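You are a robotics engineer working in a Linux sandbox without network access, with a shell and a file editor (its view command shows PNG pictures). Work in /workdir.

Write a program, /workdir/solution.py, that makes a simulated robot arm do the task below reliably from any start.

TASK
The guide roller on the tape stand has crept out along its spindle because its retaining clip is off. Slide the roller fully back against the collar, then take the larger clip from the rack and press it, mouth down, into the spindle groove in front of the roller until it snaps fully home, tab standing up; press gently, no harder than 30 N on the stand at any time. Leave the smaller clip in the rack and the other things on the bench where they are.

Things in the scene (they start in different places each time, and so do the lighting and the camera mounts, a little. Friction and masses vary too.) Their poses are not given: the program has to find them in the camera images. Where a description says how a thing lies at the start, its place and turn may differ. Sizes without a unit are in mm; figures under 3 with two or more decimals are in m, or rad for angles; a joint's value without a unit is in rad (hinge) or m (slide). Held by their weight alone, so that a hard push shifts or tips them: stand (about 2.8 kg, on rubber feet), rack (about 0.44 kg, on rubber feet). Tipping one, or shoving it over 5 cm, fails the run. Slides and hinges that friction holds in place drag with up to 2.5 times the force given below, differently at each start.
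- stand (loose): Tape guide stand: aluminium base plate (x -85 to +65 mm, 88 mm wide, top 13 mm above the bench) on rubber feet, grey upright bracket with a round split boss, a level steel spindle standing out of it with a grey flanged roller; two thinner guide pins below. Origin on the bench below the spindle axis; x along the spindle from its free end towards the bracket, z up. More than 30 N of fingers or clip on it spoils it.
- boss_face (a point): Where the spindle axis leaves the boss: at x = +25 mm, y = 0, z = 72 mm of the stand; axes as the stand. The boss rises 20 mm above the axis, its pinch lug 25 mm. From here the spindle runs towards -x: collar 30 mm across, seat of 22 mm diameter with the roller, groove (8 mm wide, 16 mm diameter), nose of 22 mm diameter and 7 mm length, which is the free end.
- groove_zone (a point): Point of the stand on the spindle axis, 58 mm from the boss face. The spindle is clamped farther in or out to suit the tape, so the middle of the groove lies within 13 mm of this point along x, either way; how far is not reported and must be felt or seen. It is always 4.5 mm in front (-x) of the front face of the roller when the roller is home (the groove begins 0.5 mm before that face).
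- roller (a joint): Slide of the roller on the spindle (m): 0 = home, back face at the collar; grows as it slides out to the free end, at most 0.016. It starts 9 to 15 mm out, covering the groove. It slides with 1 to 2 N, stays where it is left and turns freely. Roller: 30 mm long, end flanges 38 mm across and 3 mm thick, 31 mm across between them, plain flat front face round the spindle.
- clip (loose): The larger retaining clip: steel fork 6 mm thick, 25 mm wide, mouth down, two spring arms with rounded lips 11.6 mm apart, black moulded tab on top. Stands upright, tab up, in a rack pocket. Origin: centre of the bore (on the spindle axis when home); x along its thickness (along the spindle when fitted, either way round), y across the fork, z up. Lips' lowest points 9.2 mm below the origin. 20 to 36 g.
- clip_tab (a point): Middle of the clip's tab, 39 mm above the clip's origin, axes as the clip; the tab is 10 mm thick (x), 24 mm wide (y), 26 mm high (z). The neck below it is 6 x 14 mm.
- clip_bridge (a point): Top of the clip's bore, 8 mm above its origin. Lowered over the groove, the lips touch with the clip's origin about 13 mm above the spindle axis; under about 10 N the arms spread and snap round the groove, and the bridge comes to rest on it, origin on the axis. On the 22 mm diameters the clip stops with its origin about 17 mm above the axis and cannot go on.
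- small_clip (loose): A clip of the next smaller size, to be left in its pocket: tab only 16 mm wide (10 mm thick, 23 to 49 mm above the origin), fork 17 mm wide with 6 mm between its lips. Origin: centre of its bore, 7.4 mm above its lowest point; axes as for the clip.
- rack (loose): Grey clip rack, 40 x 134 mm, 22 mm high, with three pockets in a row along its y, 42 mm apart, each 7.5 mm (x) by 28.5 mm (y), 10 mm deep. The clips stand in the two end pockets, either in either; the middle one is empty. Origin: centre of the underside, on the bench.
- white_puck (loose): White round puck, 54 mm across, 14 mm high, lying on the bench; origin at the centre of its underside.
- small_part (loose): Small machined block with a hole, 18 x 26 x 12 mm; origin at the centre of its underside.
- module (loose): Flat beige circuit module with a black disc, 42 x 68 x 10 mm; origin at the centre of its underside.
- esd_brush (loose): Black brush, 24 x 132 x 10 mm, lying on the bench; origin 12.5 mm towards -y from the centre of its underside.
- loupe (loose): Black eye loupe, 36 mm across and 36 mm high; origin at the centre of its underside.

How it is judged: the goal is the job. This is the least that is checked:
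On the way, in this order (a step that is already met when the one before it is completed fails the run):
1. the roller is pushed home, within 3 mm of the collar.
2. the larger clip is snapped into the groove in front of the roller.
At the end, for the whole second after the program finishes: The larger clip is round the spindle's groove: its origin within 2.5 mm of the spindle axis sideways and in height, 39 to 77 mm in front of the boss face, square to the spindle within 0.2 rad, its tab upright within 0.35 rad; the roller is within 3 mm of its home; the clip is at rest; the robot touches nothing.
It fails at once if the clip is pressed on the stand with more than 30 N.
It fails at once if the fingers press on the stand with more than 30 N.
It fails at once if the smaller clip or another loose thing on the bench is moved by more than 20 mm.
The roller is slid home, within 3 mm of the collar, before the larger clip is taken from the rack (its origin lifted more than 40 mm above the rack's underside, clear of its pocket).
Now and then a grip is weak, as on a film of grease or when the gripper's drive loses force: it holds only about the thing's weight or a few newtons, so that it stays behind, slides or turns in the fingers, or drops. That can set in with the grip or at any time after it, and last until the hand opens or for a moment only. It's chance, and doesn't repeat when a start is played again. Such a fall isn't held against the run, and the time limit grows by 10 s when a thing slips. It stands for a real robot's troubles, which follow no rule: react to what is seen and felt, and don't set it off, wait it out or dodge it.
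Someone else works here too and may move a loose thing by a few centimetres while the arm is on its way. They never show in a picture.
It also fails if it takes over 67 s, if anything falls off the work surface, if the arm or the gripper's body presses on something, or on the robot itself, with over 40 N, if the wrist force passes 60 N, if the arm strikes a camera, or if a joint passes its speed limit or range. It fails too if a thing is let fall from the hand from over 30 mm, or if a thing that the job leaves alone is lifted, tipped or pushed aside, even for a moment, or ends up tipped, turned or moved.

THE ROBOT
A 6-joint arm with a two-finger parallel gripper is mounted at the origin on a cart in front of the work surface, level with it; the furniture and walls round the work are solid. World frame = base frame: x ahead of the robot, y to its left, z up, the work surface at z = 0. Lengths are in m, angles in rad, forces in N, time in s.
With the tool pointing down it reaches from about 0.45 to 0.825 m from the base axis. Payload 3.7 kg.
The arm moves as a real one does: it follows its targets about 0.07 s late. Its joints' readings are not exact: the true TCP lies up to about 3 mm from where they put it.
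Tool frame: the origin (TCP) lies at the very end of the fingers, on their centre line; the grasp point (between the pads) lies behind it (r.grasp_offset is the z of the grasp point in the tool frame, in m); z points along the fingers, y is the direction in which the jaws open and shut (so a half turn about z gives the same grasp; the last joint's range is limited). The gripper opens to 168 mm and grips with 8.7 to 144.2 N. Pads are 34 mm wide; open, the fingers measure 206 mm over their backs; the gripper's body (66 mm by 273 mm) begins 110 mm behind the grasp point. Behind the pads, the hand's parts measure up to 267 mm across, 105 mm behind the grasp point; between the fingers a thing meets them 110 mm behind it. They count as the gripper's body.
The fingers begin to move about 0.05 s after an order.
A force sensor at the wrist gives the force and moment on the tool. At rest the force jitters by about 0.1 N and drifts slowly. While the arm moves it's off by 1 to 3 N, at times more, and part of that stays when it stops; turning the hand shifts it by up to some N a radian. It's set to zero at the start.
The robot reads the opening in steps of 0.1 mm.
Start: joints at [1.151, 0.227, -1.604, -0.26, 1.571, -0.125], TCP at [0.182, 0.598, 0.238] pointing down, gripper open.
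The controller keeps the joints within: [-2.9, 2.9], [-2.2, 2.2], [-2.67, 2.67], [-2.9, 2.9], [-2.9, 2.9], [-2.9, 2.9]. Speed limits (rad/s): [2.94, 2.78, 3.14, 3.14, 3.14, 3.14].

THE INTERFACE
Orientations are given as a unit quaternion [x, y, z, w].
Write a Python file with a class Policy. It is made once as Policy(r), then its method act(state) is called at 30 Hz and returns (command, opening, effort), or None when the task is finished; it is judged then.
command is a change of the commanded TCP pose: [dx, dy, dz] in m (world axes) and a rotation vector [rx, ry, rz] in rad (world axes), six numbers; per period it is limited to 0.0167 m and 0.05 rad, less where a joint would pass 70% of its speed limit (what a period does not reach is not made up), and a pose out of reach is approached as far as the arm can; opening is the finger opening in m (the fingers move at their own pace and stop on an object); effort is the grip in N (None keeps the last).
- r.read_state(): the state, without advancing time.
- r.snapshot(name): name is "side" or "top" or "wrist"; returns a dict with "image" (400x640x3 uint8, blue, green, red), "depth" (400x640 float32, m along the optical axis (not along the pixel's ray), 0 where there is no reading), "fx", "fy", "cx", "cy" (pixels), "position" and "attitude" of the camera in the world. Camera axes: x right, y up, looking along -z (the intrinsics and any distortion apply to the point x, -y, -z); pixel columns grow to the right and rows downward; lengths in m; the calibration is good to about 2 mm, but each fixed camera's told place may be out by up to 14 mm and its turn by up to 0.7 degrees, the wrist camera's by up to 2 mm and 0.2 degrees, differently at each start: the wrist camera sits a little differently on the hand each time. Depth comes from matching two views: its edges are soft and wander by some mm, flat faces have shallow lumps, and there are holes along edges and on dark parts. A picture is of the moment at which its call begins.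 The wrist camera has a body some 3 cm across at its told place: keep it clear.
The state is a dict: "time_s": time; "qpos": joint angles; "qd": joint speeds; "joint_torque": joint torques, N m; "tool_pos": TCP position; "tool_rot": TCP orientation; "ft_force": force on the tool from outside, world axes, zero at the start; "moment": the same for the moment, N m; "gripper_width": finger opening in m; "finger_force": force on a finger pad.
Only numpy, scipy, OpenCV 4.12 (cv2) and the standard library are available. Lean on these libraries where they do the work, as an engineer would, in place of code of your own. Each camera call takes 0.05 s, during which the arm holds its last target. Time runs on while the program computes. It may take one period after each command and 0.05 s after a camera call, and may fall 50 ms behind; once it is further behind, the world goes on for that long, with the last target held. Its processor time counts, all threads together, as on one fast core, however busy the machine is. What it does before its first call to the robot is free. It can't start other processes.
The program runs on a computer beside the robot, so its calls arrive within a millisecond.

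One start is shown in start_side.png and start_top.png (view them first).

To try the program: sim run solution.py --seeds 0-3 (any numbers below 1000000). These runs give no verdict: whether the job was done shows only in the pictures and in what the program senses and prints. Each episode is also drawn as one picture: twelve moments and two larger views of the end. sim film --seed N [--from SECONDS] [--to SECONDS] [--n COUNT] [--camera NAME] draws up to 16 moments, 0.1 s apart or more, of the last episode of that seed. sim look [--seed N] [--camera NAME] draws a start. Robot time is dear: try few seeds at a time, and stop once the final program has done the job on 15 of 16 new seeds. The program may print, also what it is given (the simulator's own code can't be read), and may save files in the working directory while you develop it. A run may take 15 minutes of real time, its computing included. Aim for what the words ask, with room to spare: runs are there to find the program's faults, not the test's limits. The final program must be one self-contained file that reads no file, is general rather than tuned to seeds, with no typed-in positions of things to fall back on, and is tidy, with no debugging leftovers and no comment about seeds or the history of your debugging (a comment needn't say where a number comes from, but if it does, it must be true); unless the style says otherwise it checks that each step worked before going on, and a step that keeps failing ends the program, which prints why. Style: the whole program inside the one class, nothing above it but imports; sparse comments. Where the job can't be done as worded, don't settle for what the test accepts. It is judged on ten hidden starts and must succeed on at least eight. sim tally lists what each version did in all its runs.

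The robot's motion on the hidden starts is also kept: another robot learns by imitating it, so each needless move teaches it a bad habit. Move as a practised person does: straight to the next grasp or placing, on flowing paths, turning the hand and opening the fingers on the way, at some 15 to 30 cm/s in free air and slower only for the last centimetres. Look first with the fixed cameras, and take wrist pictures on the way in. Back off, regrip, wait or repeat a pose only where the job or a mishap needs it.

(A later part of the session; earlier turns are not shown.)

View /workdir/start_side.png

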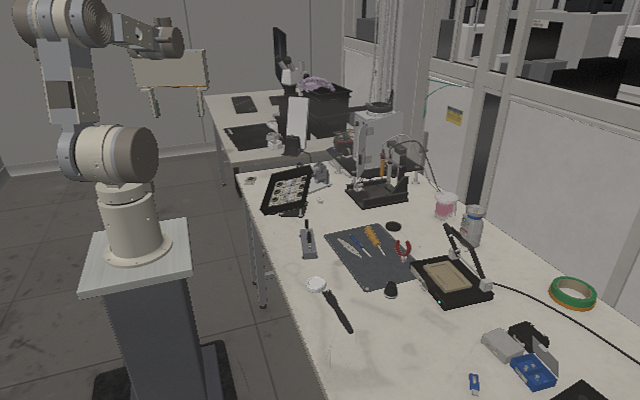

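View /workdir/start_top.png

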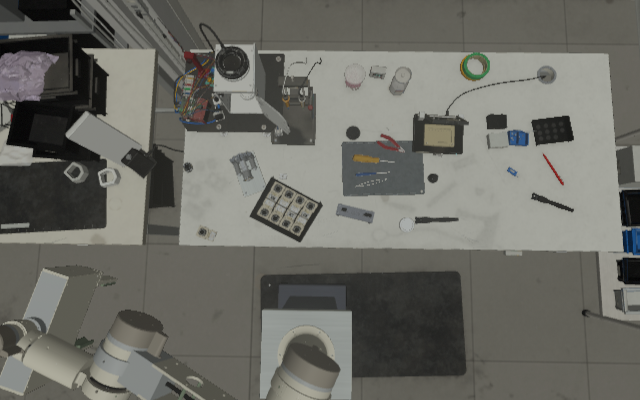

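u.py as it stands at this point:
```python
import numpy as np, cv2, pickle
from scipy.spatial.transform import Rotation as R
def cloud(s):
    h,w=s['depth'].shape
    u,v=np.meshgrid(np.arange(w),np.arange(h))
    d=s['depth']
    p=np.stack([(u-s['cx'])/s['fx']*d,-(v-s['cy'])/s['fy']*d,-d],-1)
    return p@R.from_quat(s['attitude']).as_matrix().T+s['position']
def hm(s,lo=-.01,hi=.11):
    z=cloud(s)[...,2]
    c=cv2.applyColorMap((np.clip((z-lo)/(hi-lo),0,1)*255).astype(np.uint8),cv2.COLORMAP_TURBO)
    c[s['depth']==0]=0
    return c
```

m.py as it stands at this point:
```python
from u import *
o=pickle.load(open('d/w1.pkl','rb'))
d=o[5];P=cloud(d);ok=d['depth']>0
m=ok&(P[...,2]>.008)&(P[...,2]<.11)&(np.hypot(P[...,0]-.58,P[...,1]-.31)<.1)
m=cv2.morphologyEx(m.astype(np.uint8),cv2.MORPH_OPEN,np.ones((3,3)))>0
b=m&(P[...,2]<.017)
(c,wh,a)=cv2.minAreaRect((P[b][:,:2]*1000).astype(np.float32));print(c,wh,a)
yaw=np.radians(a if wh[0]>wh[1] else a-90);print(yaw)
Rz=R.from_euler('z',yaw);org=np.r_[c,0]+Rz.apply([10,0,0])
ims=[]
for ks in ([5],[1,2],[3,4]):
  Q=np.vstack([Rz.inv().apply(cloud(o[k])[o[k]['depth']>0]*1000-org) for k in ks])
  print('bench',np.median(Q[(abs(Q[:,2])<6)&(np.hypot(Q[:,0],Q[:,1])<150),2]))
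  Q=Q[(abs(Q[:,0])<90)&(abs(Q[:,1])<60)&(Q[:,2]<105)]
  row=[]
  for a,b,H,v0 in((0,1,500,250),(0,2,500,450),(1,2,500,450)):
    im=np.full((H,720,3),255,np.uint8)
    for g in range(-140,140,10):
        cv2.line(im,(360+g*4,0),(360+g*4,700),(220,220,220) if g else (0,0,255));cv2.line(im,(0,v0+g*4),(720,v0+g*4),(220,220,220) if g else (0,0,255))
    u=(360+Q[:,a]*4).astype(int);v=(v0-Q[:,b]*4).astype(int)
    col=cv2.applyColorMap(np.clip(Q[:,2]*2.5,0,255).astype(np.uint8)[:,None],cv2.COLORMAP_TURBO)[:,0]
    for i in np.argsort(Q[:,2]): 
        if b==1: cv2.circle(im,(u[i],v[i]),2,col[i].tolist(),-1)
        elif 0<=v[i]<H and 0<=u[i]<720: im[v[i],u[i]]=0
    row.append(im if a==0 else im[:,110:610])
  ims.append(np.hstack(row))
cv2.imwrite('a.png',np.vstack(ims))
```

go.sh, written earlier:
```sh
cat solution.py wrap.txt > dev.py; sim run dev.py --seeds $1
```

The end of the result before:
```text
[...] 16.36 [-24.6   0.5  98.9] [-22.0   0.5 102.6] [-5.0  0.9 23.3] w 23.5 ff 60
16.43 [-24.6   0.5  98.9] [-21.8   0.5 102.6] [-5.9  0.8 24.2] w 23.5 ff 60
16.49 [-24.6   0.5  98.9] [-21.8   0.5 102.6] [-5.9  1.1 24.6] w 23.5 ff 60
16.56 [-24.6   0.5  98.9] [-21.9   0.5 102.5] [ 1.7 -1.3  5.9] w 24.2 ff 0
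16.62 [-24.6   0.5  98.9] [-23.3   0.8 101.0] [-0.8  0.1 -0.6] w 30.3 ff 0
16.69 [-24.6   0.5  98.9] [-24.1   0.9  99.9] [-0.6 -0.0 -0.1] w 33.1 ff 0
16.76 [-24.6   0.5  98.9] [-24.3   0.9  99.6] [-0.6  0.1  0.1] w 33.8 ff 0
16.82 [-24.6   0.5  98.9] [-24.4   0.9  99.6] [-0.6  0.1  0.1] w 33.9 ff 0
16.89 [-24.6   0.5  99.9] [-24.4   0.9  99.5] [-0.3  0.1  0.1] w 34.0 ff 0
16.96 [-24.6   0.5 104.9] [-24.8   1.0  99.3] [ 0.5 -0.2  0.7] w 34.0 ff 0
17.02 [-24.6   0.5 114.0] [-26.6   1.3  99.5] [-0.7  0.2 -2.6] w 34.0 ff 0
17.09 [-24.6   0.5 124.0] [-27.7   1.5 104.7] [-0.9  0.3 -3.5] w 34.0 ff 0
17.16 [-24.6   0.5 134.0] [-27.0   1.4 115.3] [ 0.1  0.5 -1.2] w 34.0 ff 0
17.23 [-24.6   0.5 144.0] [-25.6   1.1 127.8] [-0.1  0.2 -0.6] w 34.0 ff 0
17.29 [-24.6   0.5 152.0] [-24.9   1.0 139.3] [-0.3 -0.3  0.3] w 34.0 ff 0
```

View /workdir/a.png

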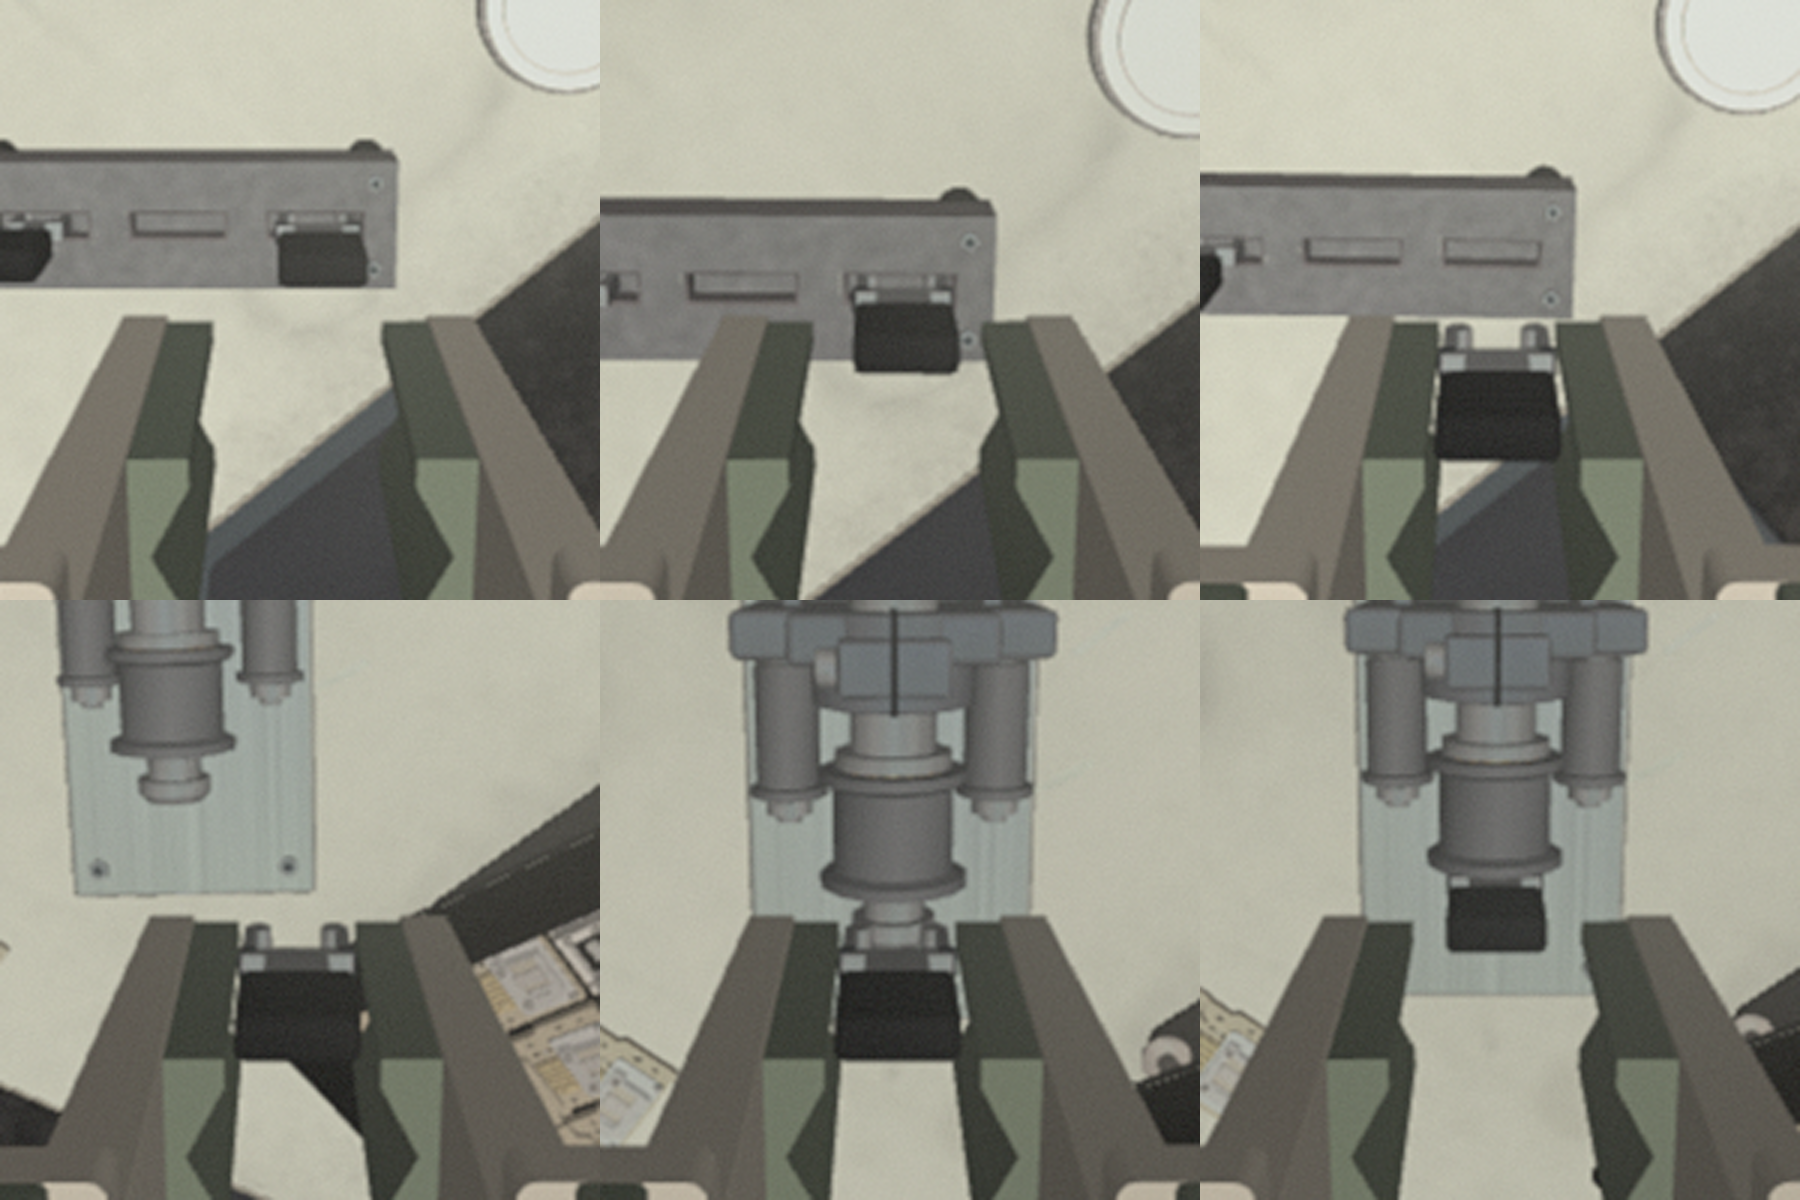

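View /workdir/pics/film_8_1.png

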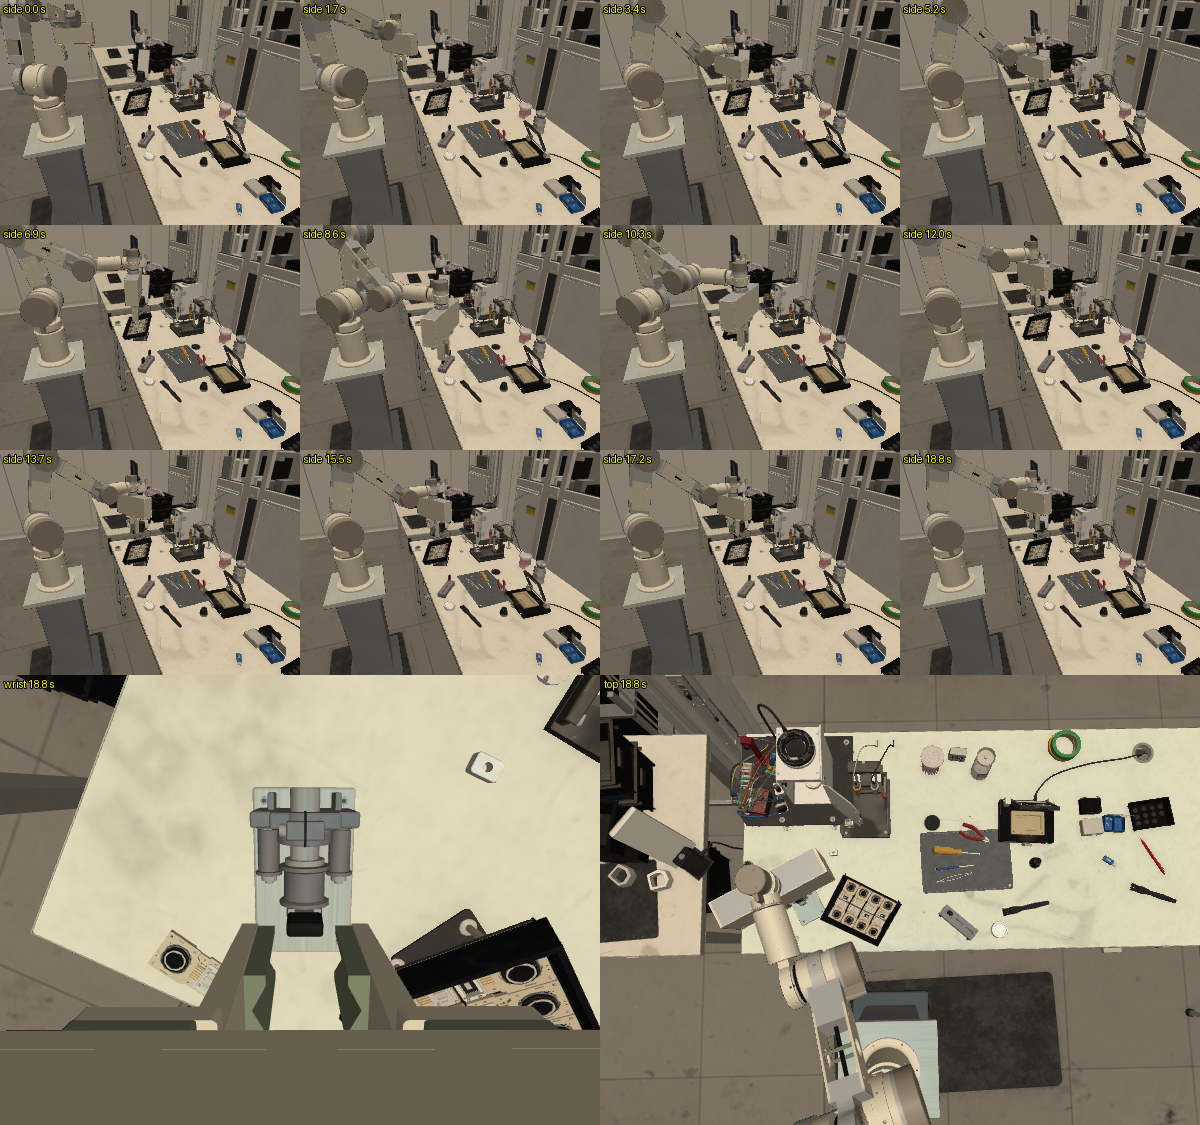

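```bash
cd /workdir; cat > m.py <<'E'
from u import *
D=pickle.load(open('d/r38825.pkl','rb'));sh=np.array([1.4,.7,.4])
def plot(Q,a,b,k=8,c=(0,0),W=600,H=700):
    im=np.full((H,W,3),255,np.uint8)
    for g in range(-140,140,5):
        col=(0,0,255) if g==0 else (200,200,200) if g%10==0 else (238,238,238)
        cv2.line(im,(W//2+(g-c[0])*k,0),(W//2+(g-c[0])*k,H),col);cv2.line(im,(0,H//2-(g-c[1])*k),(W,H//2-(g-c[1])*k),col)
    for q in Q: cv2.circle(im,(int(W//2+(q[a]-c[0])*k),int(H//2-(q[b]-c[1])*k)),1,(0,0,0),-1)
    return im
row=[]
for d in D['shots'][-4:-1]:
    st=d['st'];P=R.from_quat(st['tool_rot']).inv().apply(cloud(d)[d['depth']>0]-st['tool_pos'])*1000+sh
    P[:,2]*=-1
    Q=P[(abs(P[:,0])<30)&(abs(P[:,1])<11)&(abs(P[:,2])<55)]
    row.append(plot(Q,0,2,c=(0,-10),W=450))
row.append(plot(Q[abs(Q[:,0])<6],1,2,c=(0,-10),W=450))
S=D['stand'];r2=[]
for d in (D['shots'][4],D['shots'][-3]):
    P=R.from_euler('z',S[3]).inv().apply(cloud(d)[d['depth']>0]+R.from_quat(d['st']['tool_rot']).apply(sh/1000)-S[:3])*1000
    Q=P[(abs(P[:,1])<10)&(P[:,2]>70)&(P[:,2]<100)];Q[:,2]=np.hypot(Q[:,1],Q[:,2]-72)
    r2.append(plot(Q,0,2,c=(0,15),W=900,H=300))
cv2.imwrite('a.png',np.vstack([np.hstack(row),np.hstack(r2)]))
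E
python3 m.py
```

View /workdir/a.png

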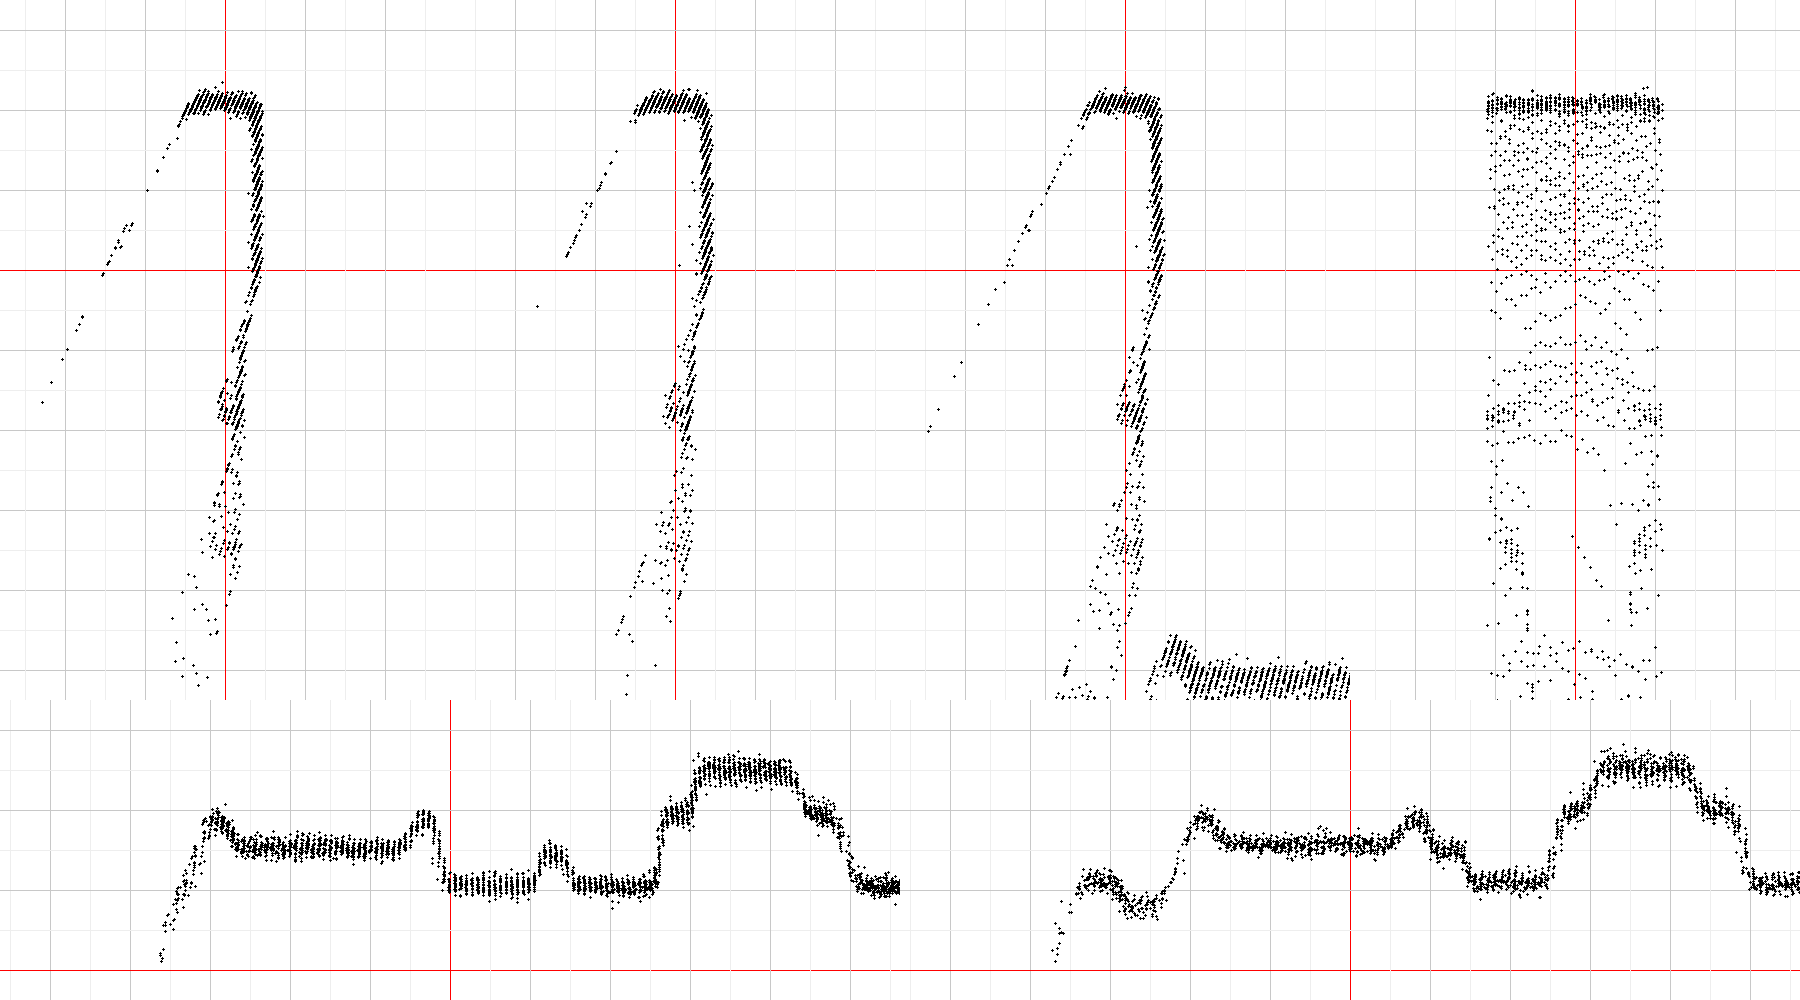

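```bash
cd /workdir; cat > solution.py <<'E'
import cv2
import numpy as np
from scipy.optimize import least_squares
from scipy.spatial.transform import Rotation


class Policy:
    class Failed(Exception):
        pass

    class Dropped(Exception):
        pass

    DT = 1 / 30
    UP = np.array([0.0, 0.0, 1.0])
    FAST, ACCEL, BRAKE = 0.27, 0.8, 0.45
    CELL = 0.004
    LAYERS = (-0.02, 0.007, 0.030, 0.058, 0.105)
    BENCH = np.array([[0.25, -0.7], [0.93, 0.7]])

    AXIS_Z = 0.072
    GROOVE = 0.0045  # from the roller's front face to the middle of the groove
    RACKED_Z = 0.0212  # the clip's origin when it stands in a pocket
    GRIP_Z = 0.028  # fingertips above the clip's origin
    PAD_EDGE = 0.016
    STRADDLE, OPEN, EFFORT = 0.028, 0.032, 60.0

    def __init__(self, r):
        self.r = r
        self.script = None
        self.opening = self.STRADDLE
        self.camera_shift = np.zeros(3)
        self.vel, self.spin = np.zeros(3), np.zeros(3)
        self.held = None
        self.turns = np.radians(np.arange(-180, 180, 10))
        self.stand_masks = self.make_masks(lambda p: self.stand_distance(p, -0.028, -0.034), 0.108)
        self.rack_masks = self.make_masks(self.loaded_rack_distance, 0.084)

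    def act(self, state):
        self.state = state
        self.tcp = np.array(state["tool_pos"])
        self.tool = Rotation.from_quat(state["tool_rot"])
        self.force = np.array(state["ft_force"])
        if self.script is None:
            self.pos, self.rot, self.clock = self.tcp.copy(), self.tool, state["time_s"]
            self.script = self.job()
        self.dt = np.clip(state["time_s"] - self.clock, self.DT, 2 * self.DT)
        self.clock = state["time_s"]
        try:
            return next(self.script, None)
        except self.Failed as why:
            print("Stopped:", why)
            return None

    def log(self, *a):
        print(round(self.clock, 2), *[np.round(np.array(x) * 1000, 1) if not isinstance(x, str) else x for x in a])

    # ---- the job

    def job(self):
        self.survey()
        yield from self.pause(0.07)
        yield from self.push_roller()
        try:
            yield from self.take_clip()
            yield from self.seat_clip()
        except self.Dropped:
            self.held = None
            yield from self.pause(1)
            self.cloud("wrist")
            self.cloud("top")
            raise self.Failed("the clip fell")
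        print("Done: the roller is home and the clip is seated.")

    def push_roller(self):
        def front(gap, lift=0.0):
            x = self.roller - self.PAD_EDGE - gap
            return self.on_stand(x, 0, self.AXIS_Z - 0.005 + lift), self.down(self.stand[3])

        yield from self.travel(lambda: front(0.03, 0.09), blend=0.12)
        self.see_stand()
        for _ in range(3):
            yield from self.close_in(lambda: front(0.012, 0.045), self.see_stand, "stand")
            yield from self.travel(lambda: front(0.008), speed=0.12, blend=0.002, end=0.02, guard=8)
            ahead, pushes = self.along(1), []
            while True:
                x = self.to_stand(self.tcp)[0] + self.PAD_EDGE
                left = self.home - x
                pushes.append(-self.force @ ahead)
                blocked = len(pushes) > 12 and pushes[-1] - np.median(pushes[-12:-3]) > 3 and x > self.roller + 0.003
                if blocked or pushes[-1] - pushes[0] > 11 or left < -0.004:
                    break
                yield self.step(ahead * np.interp(left, [0.002, 0.007], [0.005, 0.028]))
            self.log('touch', x, self.home, self.roller)
            away = self.pos + self.along(-0.008) + 0.05 * self.UP, self.rot
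            yield self.step(ahead * -0.04)
            yield self.step(ahead * -0.04)
            yield from self.travel(lambda: away, blend=0.01, end=0.15)
            if self.see_stand() and self.home - self.roller < 0.002:
                return
        raise self.Failed("the roller would not slide home")

    def take_clip(self):
        def grip(lift):
            return self.clip + (self.GRIP_Z + lift) * self.UP, self.down(self.rack[3])

        self.opening = self.OPEN
        yield from self.cross(lambda: grip(0), 0.0)
        self.see_rack()
        for _ in range(4):
            yield from self.close_in(lambda: grip(0.045), self.see_rack, "larger clip")
            yield from self.travel(lambda: grip(0), speed=0.08, guard=8)
            if (yield from self.grasp()):
                yield from self.travel(lambda: grip(0.03), speed=0.1, blend=0.004, end=0.08)
                if self.see_held() and abs(self.held[1] + self.GRIP_Z) < 0.003 and abs(self.held[2]) < 0.1:
                    return
                print("The clip slid in the fingers; gripping again.")
                yield from self.travel(lambda: self.placing(self.clip + 0.001 * self.UP, self.rack[3]), speed=0.04, guard=4)
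            yield from self.release()
        raise self.Failed("the clip could not be lifted from the rack")

    def seat_clip(self):
        def over(height):
            return self.placing(self.on_stand(self.home - self.GROOVE, 0, self.AXIS_Z + height), self.stand[3])

        yield from self.cross(lambda: over(0), 0.04)
        self.see_stand()
        yield from self.close_in(lambda: over(0.045), self.see_stand, "stand")
        yield from self.travel(lambda: over(0.032), speed=0.05, blend=0.001, end=0.025)
        for _ in range(5):
            height = yield from self.press(over)
            if height > 0.0145:
                print("The clip missed the groove; feeling for the roller.")
                yield from self.feel_roller(over)
                continue
            yield from self.release()
            clip = self.see_fitted()
            if abs(clip[2] - self.AXIS_Z) < 0.002 and abs(clip[3]) < 0.2:
                up = self.pos + 0.05 * self.UP, self.rot
                yield from self.travel(lambda: up, speed=0.15)
                return
            print("The clip is not home; gripping again.")
            tab = self.on_stand(clip[0] + self.GRIP_Z * np.sin(clip[3]), 0, clip[2] + self.GRIP_Z)
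            yield from self.travel(lambda: (tab, self.down(self.stand[3])), speed=0.06)
            if not (yield from self.grasp()) or not self.see_held():
                raise self.Dropped
            yield from self.travel(lambda: over(clip[2] - self.AXIS_Z + 0.002), speed=0.03)
        raise self.Failed("the clip would not snap into the groove")

    def press(self, over):
        rest = self.force[2]
        while True:
            gap = self.tcp - over(0)[0]
            height, push = gap[2], self.force[2] - rest
            most = np.interp(height, [0.002, 0.004, 0.0145, 0.0155], [8, 20, 20, 4])
            if push > most or height < -0.003:
                self.log('pressed', gap, push / 1000)
                yield self.step(self.UP * min(max(push, 0) * 0.004, 0.04))
                return height
            speed = np.interp(height, [0.002, 0.006, 0.016, 0.03], [0.006, 0.016, 0.018, 0.025])
            speed *= np.interp(push, [8, 20], [1, 0.25])
            centring = -2.5 * gap * [1, 1, 0] * (height > 0.015)
            yield self.step(centring - speed * self.UP)

    def feel_roller(self, over):
        def beside(height):
            pos, rot = over(height)
            return pos + self.along(-0.002), rot

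        yield from self.travel(lambda: over(0.036), speed=0.06)
        yield from self.close_in(lambda: over(0.04), self.see_stand, "stand")
        yield from self.travel(lambda: beside(0.032), speed=0.04)
        yield from self.travel(lambda: beside(0.020), speed=0.02, guard=4)
        yield from self.pause(0.2)
        rest, ahead = self.force.copy(), self.along(1)
        while (rest - self.force) @ ahead < 2.5 and (self.tcp - over(0)[0]) @ ahead < 0.005:
            yield self.step(ahead * 0.005)
        self.home += (self.tcp - over(0)[0]) @ ahead - 0.0017
        self.log('felt', self.home)
        yield from self.travel(lambda: over(0.020), speed=0.02)

    def grasp(self):
        yield from self.pause(0.07)
        self.opening = 0.0
        yield from self.pause(0.27)
        self.log('grasp', self.state["gripper_width"], self.state["finger_force"] / 1000)
        if abs(self.state["gripper_width"] - 0.024) > 0.003:
            return False
        self.held = np.array([0, -self.GRIP_Z, 0])
        return True

    def release(self):
        self.held, self.opening = None, self.OPEN
        yield from self.pause(0.23)

    def placing(self, origin, yaw):
        x, z, pitch = self.held
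        rot = self.down(yaw) * Rotation.from_euler("y", pitch * (abs(pitch) > 0.03))
        return origin - rot.apply([x, 0, -z]), rot

    # ---- motion

    def step(self, vel, spin=(0, 0, 0)):
        if self.held is not None and self.state["gripper_width"] < 0.016:
            raise self.Dropped
        self.vel, self.spin = np.array(vel, float), np.array(spin, float)
        move = self.limit(self.vel * self.dt, 0.015)
        turn = self.limit(self.spin * self.dt, 0.045)
        self.pos = self.pos + move
        self.rot = Rotation.from_rotvec(turn) * self.rot
        return np.r_[move, turn], self.opening, self.EFFORT

    def pause(self, seconds):
        for _ in range(round(seconds / self.DT)):
            yield self.step(np.zeros(3))

    def travel(self, goal, speed=FAST, blend=0.0, end=0.012, guard=np.inf):
        rest = self.force.copy()
        while True:
            pos, rot = goal()
            gap, turn = pos - self.pos, (rot * self.rot.inv()).as_rotvec()
            far, angle = np.linalg.norm(gap), np.linalg.norm(turn)
            if far < max(blend, 2e-4) and angle < max(4 * blend, 2e-3):
                return True
            if np.linalg.norm(self.force - rest) > guard:
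                yield self.step(-self.vel)
                return False
            # Climb early and descend late.
            aim = gap * ([1, 1, 3] if gap[2] > 0 else [2, 2, 1])
            pace = min(speed, np.sqrt(end ** 2 + 2 * self.BRAKE * far), end + 4 * far, far / self.dt)
            vel = aim * pace / max(np.linalg.norm(aim), 1e-9)
            spin = self.limit(turn * min(1.6 * speed / max(far, 1e-4), 8), min(1.1, np.sqrt(3 * angle)))
            yield self.step(self.vel + self.limit(vel - self.vel, self.ACCEL * self.dt),
                            self.spin + self.limit(spin - self.spin, 3 * self.dt))

    def cross(self, goal, hang):
        start, rot = self.pos.copy(), self.rot
        line = start[:2] + np.linspace(0, 1, 40)[:, None] * (goal()[0] - start)[:2]
        cells = np.round((line - self.BENCH[0]) / self.CELL).astype(int)
        cells = np.clip(cells, 0, np.array(self.skyline.shape) - 1)
        height = max(self.skyline[tuple(cells.T)].max() + 0.03, 0.14) + hang
        if start[2] < height - 0.04:
            yield from self.travel(lambda: (np.r_[start[:2], height], rot), blend=0.04, end=0.15)
        yield from self.travel(lambda: (np.r_[goal()[0][:2], height], goal()[1]), blend=0.05, end=0.05)

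    def close_in(self, goal, look, name):
        for _ in range(5):
            before = goal()[0]
            yield from self.travel(goal, blend=0.006, end=0.04)
            if not look():
                higher = self.pos + 0.03 * self.UP, self.rot
                yield from self.travel(lambda: higher)
                look()
            elif np.linalg.norm(goal()[0] - before) < 0.005:
                return
        raise self.Failed(f"the {name} was not found")

    @staticmethod
    def limit(v, most):
        return v * min(1.0, most / max(np.linalg.norm(v), 1e-12))

    # ---- frames; a pose is (x, y, z, yaw)

    @staticmethod
    def down(yaw):
        return Rotation.from_euler("xz", [np.pi, yaw])

    @staticmethod
    def yawed(yaw):
        c, s = np.cos(yaw), np.sin(yaw)
        return np.array([[c, -s, 0], [s, c, 0], [0, 0, 1]])

    def local(self, points, pose):
        return (points - pose[:3]) @ self.yawed(pose[3])

    def world(self, point, pose):
        return pose[:3] + self.yawed(pose[3]) @ point

    def to_stand(self, points):
        return self.local(points, self.stand)

    def on_stand(self, x, y, z):
        return self.world([x, y, z], self.stand)

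    def along(self, length):
        return self.yawed(self.stand[3])[:, 0] * length

    def in_hand(self, points):
        return (points - self.tcp) @ self.tool.as_matrix()

    # ---- shapes, as signed distances

    @staticmethod
    def solid(*sides):
        sides = np.array(sides)
        return np.sqrt((np.maximum(sides, 0) ** 2).sum(0)) + np.minimum(sides.max(0), 0)

    def spindle_distance(self, x, radius, home, roller):
        return np.min([
            self.solid(np.abs(x - home - 0.03) - 0.0305, radius - 0.011),
            self.solid(np.abs(x - home - 0.032) - 0.002, radius - 0.015),
            self.solid(np.abs(x - home) - 0.012, radius - 0.008),
            self.solid(np.abs(x - home + 0.012) - 0.0035, radius - 0.011),
            self.solid(np.abs(x - roller - 0.015) - 0.015, radius - 0.0155),
            self.solid(np.abs(np.abs(x - roller - 0.015) - 0.0135) - 0.0015, radius - 0.019),
        ], axis=0)

    def stand_distance(self, p, home, roller):
        x, y, z = p[:, 0], np.abs(p[:, 1]), p[:, 2]
        span = lambda a, b: np.abs(x - (a + b) / 2) - (b - a) / 2
        radius = np.hypot(y, z - self.AXIS_Z)
        return np.min([
            z,
            self.solid(span(-0.085, 0.065), y - 0.044, z - 0.013),
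            self.solid(span(0.037, 0.049), y - 0.040, z - 0.074),
            self.solid(span(0.037, 0.049), y - 0.025, z - 0.088),
            self.solid(span(0.030, 0.043), y - 0.013, np.abs(z - 0.090) - 0.007),
            self.solid(span(0.049, 0.062), np.abs(y - 0.0255) - 0.002, z - 0.052),
            self.solid(span(0.025, 0.049), radius - 0.020),
            self.solid(span(0.010, 0.055), radius - 0.011),
            self.solid(span(-0.005, 0.037), np.hypot(y - 0.029, z - 0.0385) - 0.0085),
            self.spindle_distance(x, radius, home, roller),
        ], axis=0)

    def rack_distance(self, p):
        x, y, z = np.abs(p[:, 0]), np.abs(p[:, 1]), p[:, 2]
        return np.minimum(z, self.solid(x - 0.020, y - 0.067, z - 0.022))

    def loaded_rack_distance(self, p):
        x, y, z = np.abs(p[:, 0]), np.abs(p[:, 1]), p[:, 2]
        return np.minimum(self.rack_distance(p), self.solid(x - 0.005, np.abs(y - 0.042) - 0.010, z - 0.071))

    def clip_distance(self, p, x0, z0, pitch):
        dx, dz = p[:, 0] - x0, p[:, 2] - z0
        x, z = np.abs(dx * np.cos(pitch) - dz * np.sin(pitch)), dx * np.sin(pitch) + dz * np.cos(pitch)
        return np.minimum(self.solid(x - 0.005, np.abs(z - 0.039) - 0.013),
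                          self.solid(x - 0.003, np.abs(z - 0.015) - 0.024))

    # ---- vision

    def cloud(self, name):
        shot = self.r.snapshot(name)
        v, u = np.nonzero(shot["depth"])
        d = shot["depth"][v, u]
        self.colours = shot["image"][v, u]
        rays = np.c_[(u - shot["cx"]) / shot["fx"] * d, (shot["cy"] - v) / shot["fy"] * d, -d]
        points = rays @ Rotation.from_quat(shot["attitude"]).as_matrix().T + shot["position"]
        return points + self.tool.apply(self.camera_shift) * (name == "wrist")

    def around(self, points, centre, reach):
        points = points[(np.abs(points[:, 0] - centre[0]) < reach) & (np.abs(points[:, 1] - centre[1]) < reach)]
        x, y, z = self.in_hand(points).T
        hand = (z < -0.09) | ((z < 0.004) & (np.abs(x) < 0.022) & (np.abs(y) > self.state["gripper_width"] / 2 - 0.001))
        if self.held is not None:
            hand |= (np.abs(x - self.held[0]) < 0.008) & (np.abs(y) < 0.016) & (z < 0.011 - self.held[1])
        return points[~hand]

    def calibrate_wrist(self):
        """Corrects the wrist camera's told place by where it sees the fingers."""
        x, y, z = self.in_hand(self.cloud("wrist")).T
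        out = np.abs(y) - self.state["gripper_width"] / 2
        side = (np.abs(x - 0.017) < 0.005) & (np.abs(out - 0.014) < 0.0025) & (np.abs(z + 0.025) < 0.017)
        inner = (np.abs(out - 0.009) < 0.004) & (np.abs(x - 0.006) < 0.006) & (np.abs(z + 0.081) < 0.009)
        ledge = (np.abs(z + 0.065) < 0.005) & (np.abs(out - 0.006) < 0.0015) & (np.abs(x - 0.008) < 0.004)
        both = lambda value, mask: (np.median(value[mask & (y > 0)]) + np.median(value[mask & (y < 0)])) / 2
        self.camera_shift = np.nan_to_num([0.017 - both(x, side), -both(y, inner), -0.0645 - both(z, ledge)])

    def make_masks(self, distance, reach):
        grid = np.arange(-reach, reach + 1e-6, self.CELL)
        x, y = np.meshgrid(grid, grid, indexing="ij")
        height = np.zeros(x.shape, np.float32)
        for z in np.arange(0.002, 0.1, 0.002):
            height[distance(np.c_[x.ravel(), y.ravel(), np.full(x.size, z)]).reshape(x.shape) <= 0] = z
        near = cv2.dilate((height > 0).astype(np.uint8), np.ones((7, 7), np.uint8))
        mask = self.layered(height) * near[..., None]
        mask /= np.sqrt(np.maximum(mask.sum((0, 1)), 1))
        mask /= mask.sum()
        mid = (len(grid) - 1) / 2
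        return [cv2.warpAffine(mask, cv2.getRotationMatrix2D((mid, mid), np.degrees(a), 1), x.shape)
                for a in self.turns]

    def layered(self, height):
        return (np.digitize(height, self.LAYERS)[..., None] == np.arange(1, 5)).astype(np.float32)

    def height_map(self, points, low, high):
        shape = np.ceil((high - low) / self.CELL).astype(int)
        cell = np.round((points[:, :2] - low) / self.CELL).astype(int)
        keep = (cell[:, 0] >= 0) & (cell[:, 1] >= 0) & (cell[:, 0] < shape[0]) & (cell[:, 1] < shape[1])
        height = np.full(shape[0] * shape[1], -1.0)
        np.maximum.at(height, cell[keep, 0] * shape[1] + cell[keep, 1], points[keep, 2])
        return height.reshape(shape)

    def match(self, points, masks, low, high, yaw, spread):
        layers = self.layered(self.height_map(points, low, high))
        best = (-1.0, None)
        for turn, mask in zip(self.turns, masks):
            off = (turn - yaw + np.pi) % (2 * np.pi) - np.pi
            if abs(off) <= spread:
                _, score, _, (j, i) = cv2.minMaxLoc(cv2.matchTemplate(layers, mask, cv2.TM_CCORR))
                if score > best[0]:
                    best = score, np.r_[low + (np.array([i, j]) + len(mask) // 2) * self.CELL, 0, yaw + off]
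        return best

    @staticmethod
    def thin(points, count):
        return points[np.linspace(0, len(points) - 1, min(count, len(points))).astype(int)]

    @staticmethod
    def refine(residual, guess, scale, rounds=8):
        return least_squares(residual, guess, loss="cauchy", f_scale=scale, x_scale="jac", max_nfev=rounds,
                             ftol=1e-3).x

    @staticmethod
    def grid_search(residual, scale, *ranges):
        trials = np.array(np.meshgrid(*ranges)).reshape(len(ranges), -1)
        cost = np.minimum(np.abs(residual(*trials[..., None])), scale).sum(1)
        return trials[:, cost.argmin()]

    def fit_stand(self, points, pose, noise):
        p = self.local(points, pose)
        near = (np.abs(p[:, 0] + 0.01) < 0.085) & (np.abs(p[:, 1]) < 0.054) & (p[:, 2] < 0.102)
        points, p = points[near], p[near]
        sample = np.r_[self.thin(points[p[:, 2] > 0.025], 700), self.thin(points[p[:, 2] <= 0.025], 350)]
        ridge = p[(np.abs(p[:, 1]) < 0.012) & (p[:, 2] > 0.084) & (p[:, 0] < 0.018), 0]
        roller = np.percentile(ridge, 5) if len(ridge) else -0.034
        residual = lambda v: self.stand_distance(self.local(sample, v), v[4] + 0.006, v[4])
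        fit = self.refine(residual, np.r_[pose, roller], noise)
        return fit[:4], fit[4], np.mean(np.abs(residual(fit)) < 2 * noise)

    def fit_spindle(self, points, roller):
        p = self.to_stand(points)
        p = p[(np.abs(p[:, 1]) < 0.008) & (np.abs(p[:, 2] - 0.084) < 0.009) & (np.abs(p[:, 0] + 0.02) < 0.042)]
        if len(p) < 100:
            return None
        x, radius = p[:, 0], np.hypot(p[:, 1], p[:, 2] - self.AXIS_Z)
        few = self.thin(np.arange(len(p)), 150)
        out, roller = self.grid_search(lambda out, at: self.spindle_distance(x[few], radius[few], at + out, at), 0.003,
                                       np.arange(0, 0.0161, 0.001), roller + np.arange(-0.003, 0.0031, 0.001))
        return self.refine(lambda v: self.spindle_distance(x, radius, *v), [roller + out, roller], 0.001)

    def fit_rack(self, points, pose, noise):
        p = self.local(points, pose)
        points = self.thin(points[(np.abs(p[:, 0]) < 0.03) & (np.abs(p[:, 1]) < 0.077) & (p[:, 2] < 0.028)], 2500)
        return self.refine(lambda v: self.rack_distance(self.local(points, v)), pose, noise)

    def fit_clip(self, p, x, z, pitches):
        """Fits (x, z, pitch) of the clip's origin; x and z list the places to try for the middle of the tab."""
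        if len(p) < 60:
            return None
        few = self.thin(p, 80)
        origin = lambda x, z, pitch: (x - 0.039 * np.sin(pitch), z - 0.039 * np.cos(pitch), pitch)
        guess = self.grid_search(lambda *v: self.clip_distance(few, *origin(*v)), 0.003, x, z, pitches)
        fit = self.refine(lambda v: self.clip_distance(p, *v), origin(*guess), 0.0005, 12)
        return fit if np.sum(np.abs(self.clip_distance(p, *fit)) < 0.001) > 60 else None

    def survey(self):
        self.calibrate_wrist()
        points = self.cloud("top")
        keep = np.all((points[:, :2] > self.BENCH[0]) & (points[:, :2] < self.BENCH[1]), axis=1) & (points[:, 2] > -0.05)
        points, shade = points[keep], self.colours[keep].mean(1)
        flat = self.thin(points[points[:, 2] < 0.04], 2000)
        plane = self.refine(lambda v: flat[:, :2] @ v[:2] + v[2] - flat[:, 2], [0, 0, np.median(flat[:, 2])], 0.002)
        points[:, 2] -= points[:, :2] @ plane[:2] + plane[2]
        height = cv2.medianBlur(self.height_map(points, *self.BENCH).astype(np.float32), 3)
        self.skyline = cv2.dilate(height, cv2.getStructuringElement(cv2.MORPH_ELLIPSE, (31, 31)))

        s1, pose = self.match(points, self.stand_masks, *self.BENCH, 0, np.pi)
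        s2, rack = self.match(points, self.rack_masks, *self.BENCH, 0, np.pi / 2 + 0.01)
        if min(s1, s2) < 0.45:
            raise self.Failed("the stand or the rack is not in the top view")
        self.stand, self.roller, _ = self.fit_stand(points, pose, 0.003)
        self.rack = self.fit_rack(points, rack, 0.003)
        self.stand[2] = self.rack[2] = 0
        p = self.local(points, self.rack)
        pockets = (np.abs(p[:, 0]) < 0.014) & (np.abs(np.abs(p[:, 1]) - 0.042) < 0.02)
        dark = np.maximum(0.8 * np.median(shade[pockets]) - shade[pockets], 0)
        end = 1 if dark @ np.sign(p[pockets, 1]) > 0 else -1
        self.clip = self.world([0, 0.042 * end, self.RACKED_Z], self.rack)
        self.log('survey', s1, s2, self.stand, self.rack, self.clip, dark[p[pockets, 1] > 0].sum() / dark.sum() / 10)

    def see_stand(self):
        points = self.cloud("wrist")
        if self.held is not None and not self.see_held(points):
            raise self.Dropped
        points = self.around(points, self.stand, 0.17)
        score, pose = self.match(points[::2], self.stand_masks, self.stand[:2] - 0.17, self.stand[:2] + 0.17,
                                 self.stand[3], 0.45)
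        if score < 0.35:
            self.log('no stand', score)
            return False
        pose, roller, share = self.fit_stand(points, pose, 0.001)
        if share < 0.65:
            self.log('bad stand', score, share)
            return False
        self.stand = pose
        spindle = self.fit_spindle(points, roller)
        self.log('stand', score, share, pose, spindle if spindle is not None else 'none', 'tcp', self.to_stand(self.tcp))
        if spindle is not None:
            self.home, self.roller = spindle
        return spindle is not None

    def see_rack(self):
        points = self.around(self.cloud("wrist"), self.rack, 0.15)
        score, pose = self.match(points[::2], self.rack_masks, self.rack[:2] - 0.15, self.rack[:2] + 0.15,
                                 self.rack[3], 0.45)
        if score < 0.35:
            self.log('no rack', score)
            return False
        pose = self.fit_rack(points, pose, 0.001)
        p = self.local(points, pose)
        for y in (0.042, -0.042):
            q = p[(np.abs(p[:, 0]) < 0.018) & (np.abs(p[:, 1] - y) < 0.02) & (np.abs(p[:, 2] - 0.056) < 0.028)]
            top = q[q[:, 2] > 0.064]
            if len(top) < 40:
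                continue
            left, right = np.percentile(top[:, 1], [2, 98])
            if right - left > 0.0185:
                fit = self.fit_clip(q[np.abs(q[:, 1] - y) < 0.009], np.arange(-0.008, 0.009, 0.002), [0.06], [0])
                if fit is not None:
                    x = fit[0] + 0.039 * np.sin(fit[2])
                    self.rack, self.clip = pose, self.world([x, (left + right) / 2, self.RACKED_Z], pose)
                    self.log('rack', score, pose, x, (left + right) / 2, right - left, fit, 'tcp', self.tcp - self.clip)
                    return True
        self.log('no clip', score, pose)
        return False

    def see_held(self, points=None):
        p = self.in_hand(self.cloud("wrist") if points is None else points) * [1, -1, -1]
        p = p[(np.abs(p[:, 1]) < 0.009) & (np.hypot(p[:, 0], p[:, 2] - 0.005) < 0.036)]
        fit = self.fit_clip(p, np.arange(-0.009, 0.01, 0.003), np.arange(-0.013, 0.024, 0.003), np.arange(-0.8, 0.81, 0.2))
        self.log('held', fit if fit is not None else 'none')
        if fit is not None:
            self.held = fit
        return fit is not None

    def see_fitted(self):
        """Returns (x, y, z, pitch) of the clip's origin in the stand's frame."""
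        p = self.to_stand(self.around(self.cloud("wrist"), self.stand, 0.1))
        x = self.home - self.GROOVE
        p = p[(np.abs(p[:, 0] - x) < 0.035) & (np.abs(p[:, 1]) < 0.009) & (np.abs(p[:, 2] - 0.122) < 0.028)]
        fit = self.fit_clip(p, x + np.arange(-0.018, 0.019, 0.003), np.arange(0.105, 0.132, 0.003), np.arange(-0.4, 0.41, 0.2))
        if fit is None:
            raise self.Dropped
        self.log('fitted', fit - [x, self.AXIS_Z, 0])
        return np.insert(fit, 1, 0)
E
sh go.sh 0,2,3 2>&1 || true
```

```text
seed 0: stopped at 2.39 s: the program stopped with an error, or used up its computing time (2.39 s, 0.57 s of it while the program computed)
  peaks (forces smoothed over 0.04 s; joint_speed as a share of its limit): {'wrist_N': 2.33, 'joint_speed': 0.17}
  printed:
    Traceback (most recent call last):
      File "/workdir/dev.py", line 562, in act
        c=super().act(st)
      File "/workdir/dev.py", line 50, in act
        return next(self.script, None)
      File "/workdir/dev.py", line 63, in job
        yield from self.push_roller()
      File "/workdir/dev.py", line 81, in push_roller
        self.see_stand()
        ~~~~~~~~~~~~~~^^
      File "/workdir/dev.py", line 496, in see_stand
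        spindle = self.fit_spindle(points, roller)
      File "/workdir/dev.py", line 437, in fit_spindle
        out, roller = self.grid_search(lambda out, at: self.spindle_distance(x[few], radius[few], at + out, at), 0.003,
                      ~~~~~~~~~~~~~~~~^^^^^^^^^^^^^^^^^^^^^^^^^^^^^^^^^^^^^^^^^^^^^^^^^^^^^^^^^^^^^^^^^^^^^^^^^^^^^^^^^
      File "/workdir/dev.py", line 416, in grid_search
        cost = np.minimum(np.abs(residual(*trials[..., None])), scale).sum(1)
                                 ~~~~~~~~^^^^^^^^^^^^^^^^^^^^
      File "/workdir/dev.py", line 437, in <lambda>
        out, roller = self.grid_search(lambda out, at: self.spindle_distance(x[few], radius[few], at + out, at), 0.003,
                                                       ~~~~~~~~~~~~~~~~~~~~~^^^^^^^^^^^^^^^^^^^^^^^^^^^^^^^^^^^
      File "/workdir/dev.py", line 300, in spindle_distance
        self.solid(np.abs(x - home - 0.03) - 0.0305, radius - 0.011),
        ~~~~~~~~~~^^^^^^^^^^^^^^^^^^^^^^^^^^^^^^^^^^^^^^^^^^^^^^^^^^
      File "/workdir/dev.py", line 295, in solid
        sides = np.array(sides)
    ValueError: setting an array element with a sequence. The requested array has an inhomogeneous shape after 1 dimensions. The detected shape was (2,) + inhomogeneous part.
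    0.0 survey 673.7 747.9 [629.4 262.7   0.  187.6] [ 534.2 -143.9    0.  -139.5] [ 540.1 -102.3   21.2] 61.0
seed 2: stopped at 2.29 s: the program stopped with an error, or used up its computing time (2.29 s, 0.57 s of it while the program computed)
  peaks (forces smoothed over 0.04 s; joint_speed as a share of its limit): {'wrist_N': 2.32, 'joint_speed': 0.2}
  printed:
    Traceback (most recent call last):
      File "/workdir/dev.py", line 562, in act
        c=super().act(st)
      File "/workdir/dev.py", line 50, in act
        return next(self.script, None)
      File "/workdir/dev.py", line 63, in job
        yield from self.push_roller()
      File "/workdir/dev.py", line 81, in push_roller
        self.see_stand()
        ~~~~~~~~~~~~~~^^
      File "/workdir/dev.py", line 496, in see_stand
        spindle = self.fit_spindle(points, roller)
      File "/workdir/dev.py", line 437, in fit_spindle
        out, roller = self.grid_search(lambda out, at: self.spindle_distance(x[few], radius[few], at + out, at), 0.003,
                      ~~~~~~~~~~~~~~~~^^^^^^^^^^^^^^^^^^^^^^^^^^^^^^^^^^^^^^^^^^^^^^^^^^^^^^^^^^^^^^^^^^^^^^^^^^^^^^^^^
      File "/workdir/dev.py", line 416, in grid_search
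        cost = np.minimum(np.abs(residual(*trials[..., None])), scale).sum(1)
                                 ~~~~~~~~^^^^^^^^^^^^^^^^^^^^
      File "/workdir/dev.py", line 437, in <lambda>
        out, roller = self.grid_search(lambda out, at: self.spindle_distance(x[few], radius[few], at + out, at), 0.003,
                                                       ~~~~~~~~~~~~~~~~~~~~~^^^^^^^^^^^^^^^^^^^^^^^^^^^^^^^^^^^
      File "/workdir/dev.py", line 300, in spindle_distance
        self.solid(np.abs(x - home - 0.03) - 0.0305, radius - 0.011),
        ~~~~~~~~~~^^^^^^^^^^^^^^^^^^^^^^^^^^^^^^^^^^^^^^^^^^^^^^^^^^
      File "/workdir/dev.py", line 295, in solid
        sides = np.array(sides)
    ValueError: setting an array element with a sequence. The requested array has an inhomogeneous shape after 1 dimensions. The detected shape was (2,) + inhomogeneous part.
    0.0 survey 650.0 717.1 [632.6 306.9   0.    6.7] [ 471.  -140.4    0.  -617. ] [ 446.7 -174.6   21.2] 42.9
seed 3: stopped at 2.13 s: the program stopped with an error, or used up its computing time (2.13 s, 0.58 s of it while the program computed)
  peaks (forces smoothed over 0.04 s; joint_speed as a share of its limit): {'wrist_N': 2.32, 'joint_speed': 0.17}; upsets: ['stand was moved 25 mm at 1.9 s']
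  printed:
    Traceback (most recent call last):
      File "/workdir/dev.py", line 562, in act
        c=super().act(st)
      File "/workdir/dev.py", line 50, in act
        return next(self.script, None)
      File "/workdir/dev.py", line 63, in job
        yield from self.push_roller()
      File "/workdir/dev.py", line 81, in push_roller
        self.see_stand()
        ~~~~~~~~~~~~~~^^
      File "/workdir/dev.py", line 496, in see_stand
        spindle = self.fit_spindle(points, roller)
      File "/workdir/dev.py", line 437, in fit_spindle
        out, roller = self.grid_search(lambda out, at: self.spindle_distance(x[few], radius[few], at + out, at), 0.003,
                      ~~~~~~~~~~~~~~~~^^^^^^^^^^^^^^^^^^^^^^^^^^^^^^^^^^^^^^^^^^^^^^^^^^^^^^^^^^^^^^^^^^^^^^^^^^^^^^^^^
      File "/workdir/dev.py", line 416, in grid_search
        cost = np.minimum(np.abs(residual(*trials[..., None])), scale).sum(1)
                                 ~~~~~~~~^^^^^^^^^^^^^^^^^^^^
      File "/workdir/dev.py", line 437, in <lambda>
        out, roller = self.grid_search(lambda out, at: self.spindle_distance(x[few], radius[few], at + out, at), 0.003,
                                                       ~~~~~~~~~~~~~~~~~~~~~^^^^^^^^^^^^^^^^^^^^^^^^^^^^^^^^^^^
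      File "/workdir/dev.py", line 300, in spindle_distance
        self.solid(np.abs(x - home - 0.03) - 0.0305, radius - 0.011),
        ~~~~~~~~~~^^^^^^^^^^^^^^^^^^^^^^^^^^^^^^^^^^^^^^^^^^^^^^^^^^
      File "/workdir/dev.py", line 295, in solid
        sides = np.array(sides)
    ValueError: setting an array element with a sequence. The requested array has an inhomogeneous shape after 1 dimensions. The detected shape was (2,) + inhomogeneous part.
    0.0 survey 630.0 750.2 [566.4 326.4   0.  285.2] [ 453.5 -113.7    0.   -18.4] [454.3 -71.7  21.2] 61.5
seed 0 drawn, picture: /workdir/pics/film_11_0.png
seed 2 drawn, picture: /workdir/pics/film_11_2.png
seed 3 drawn, picture: /workdir/pics/film_11_3.png
3 run
```

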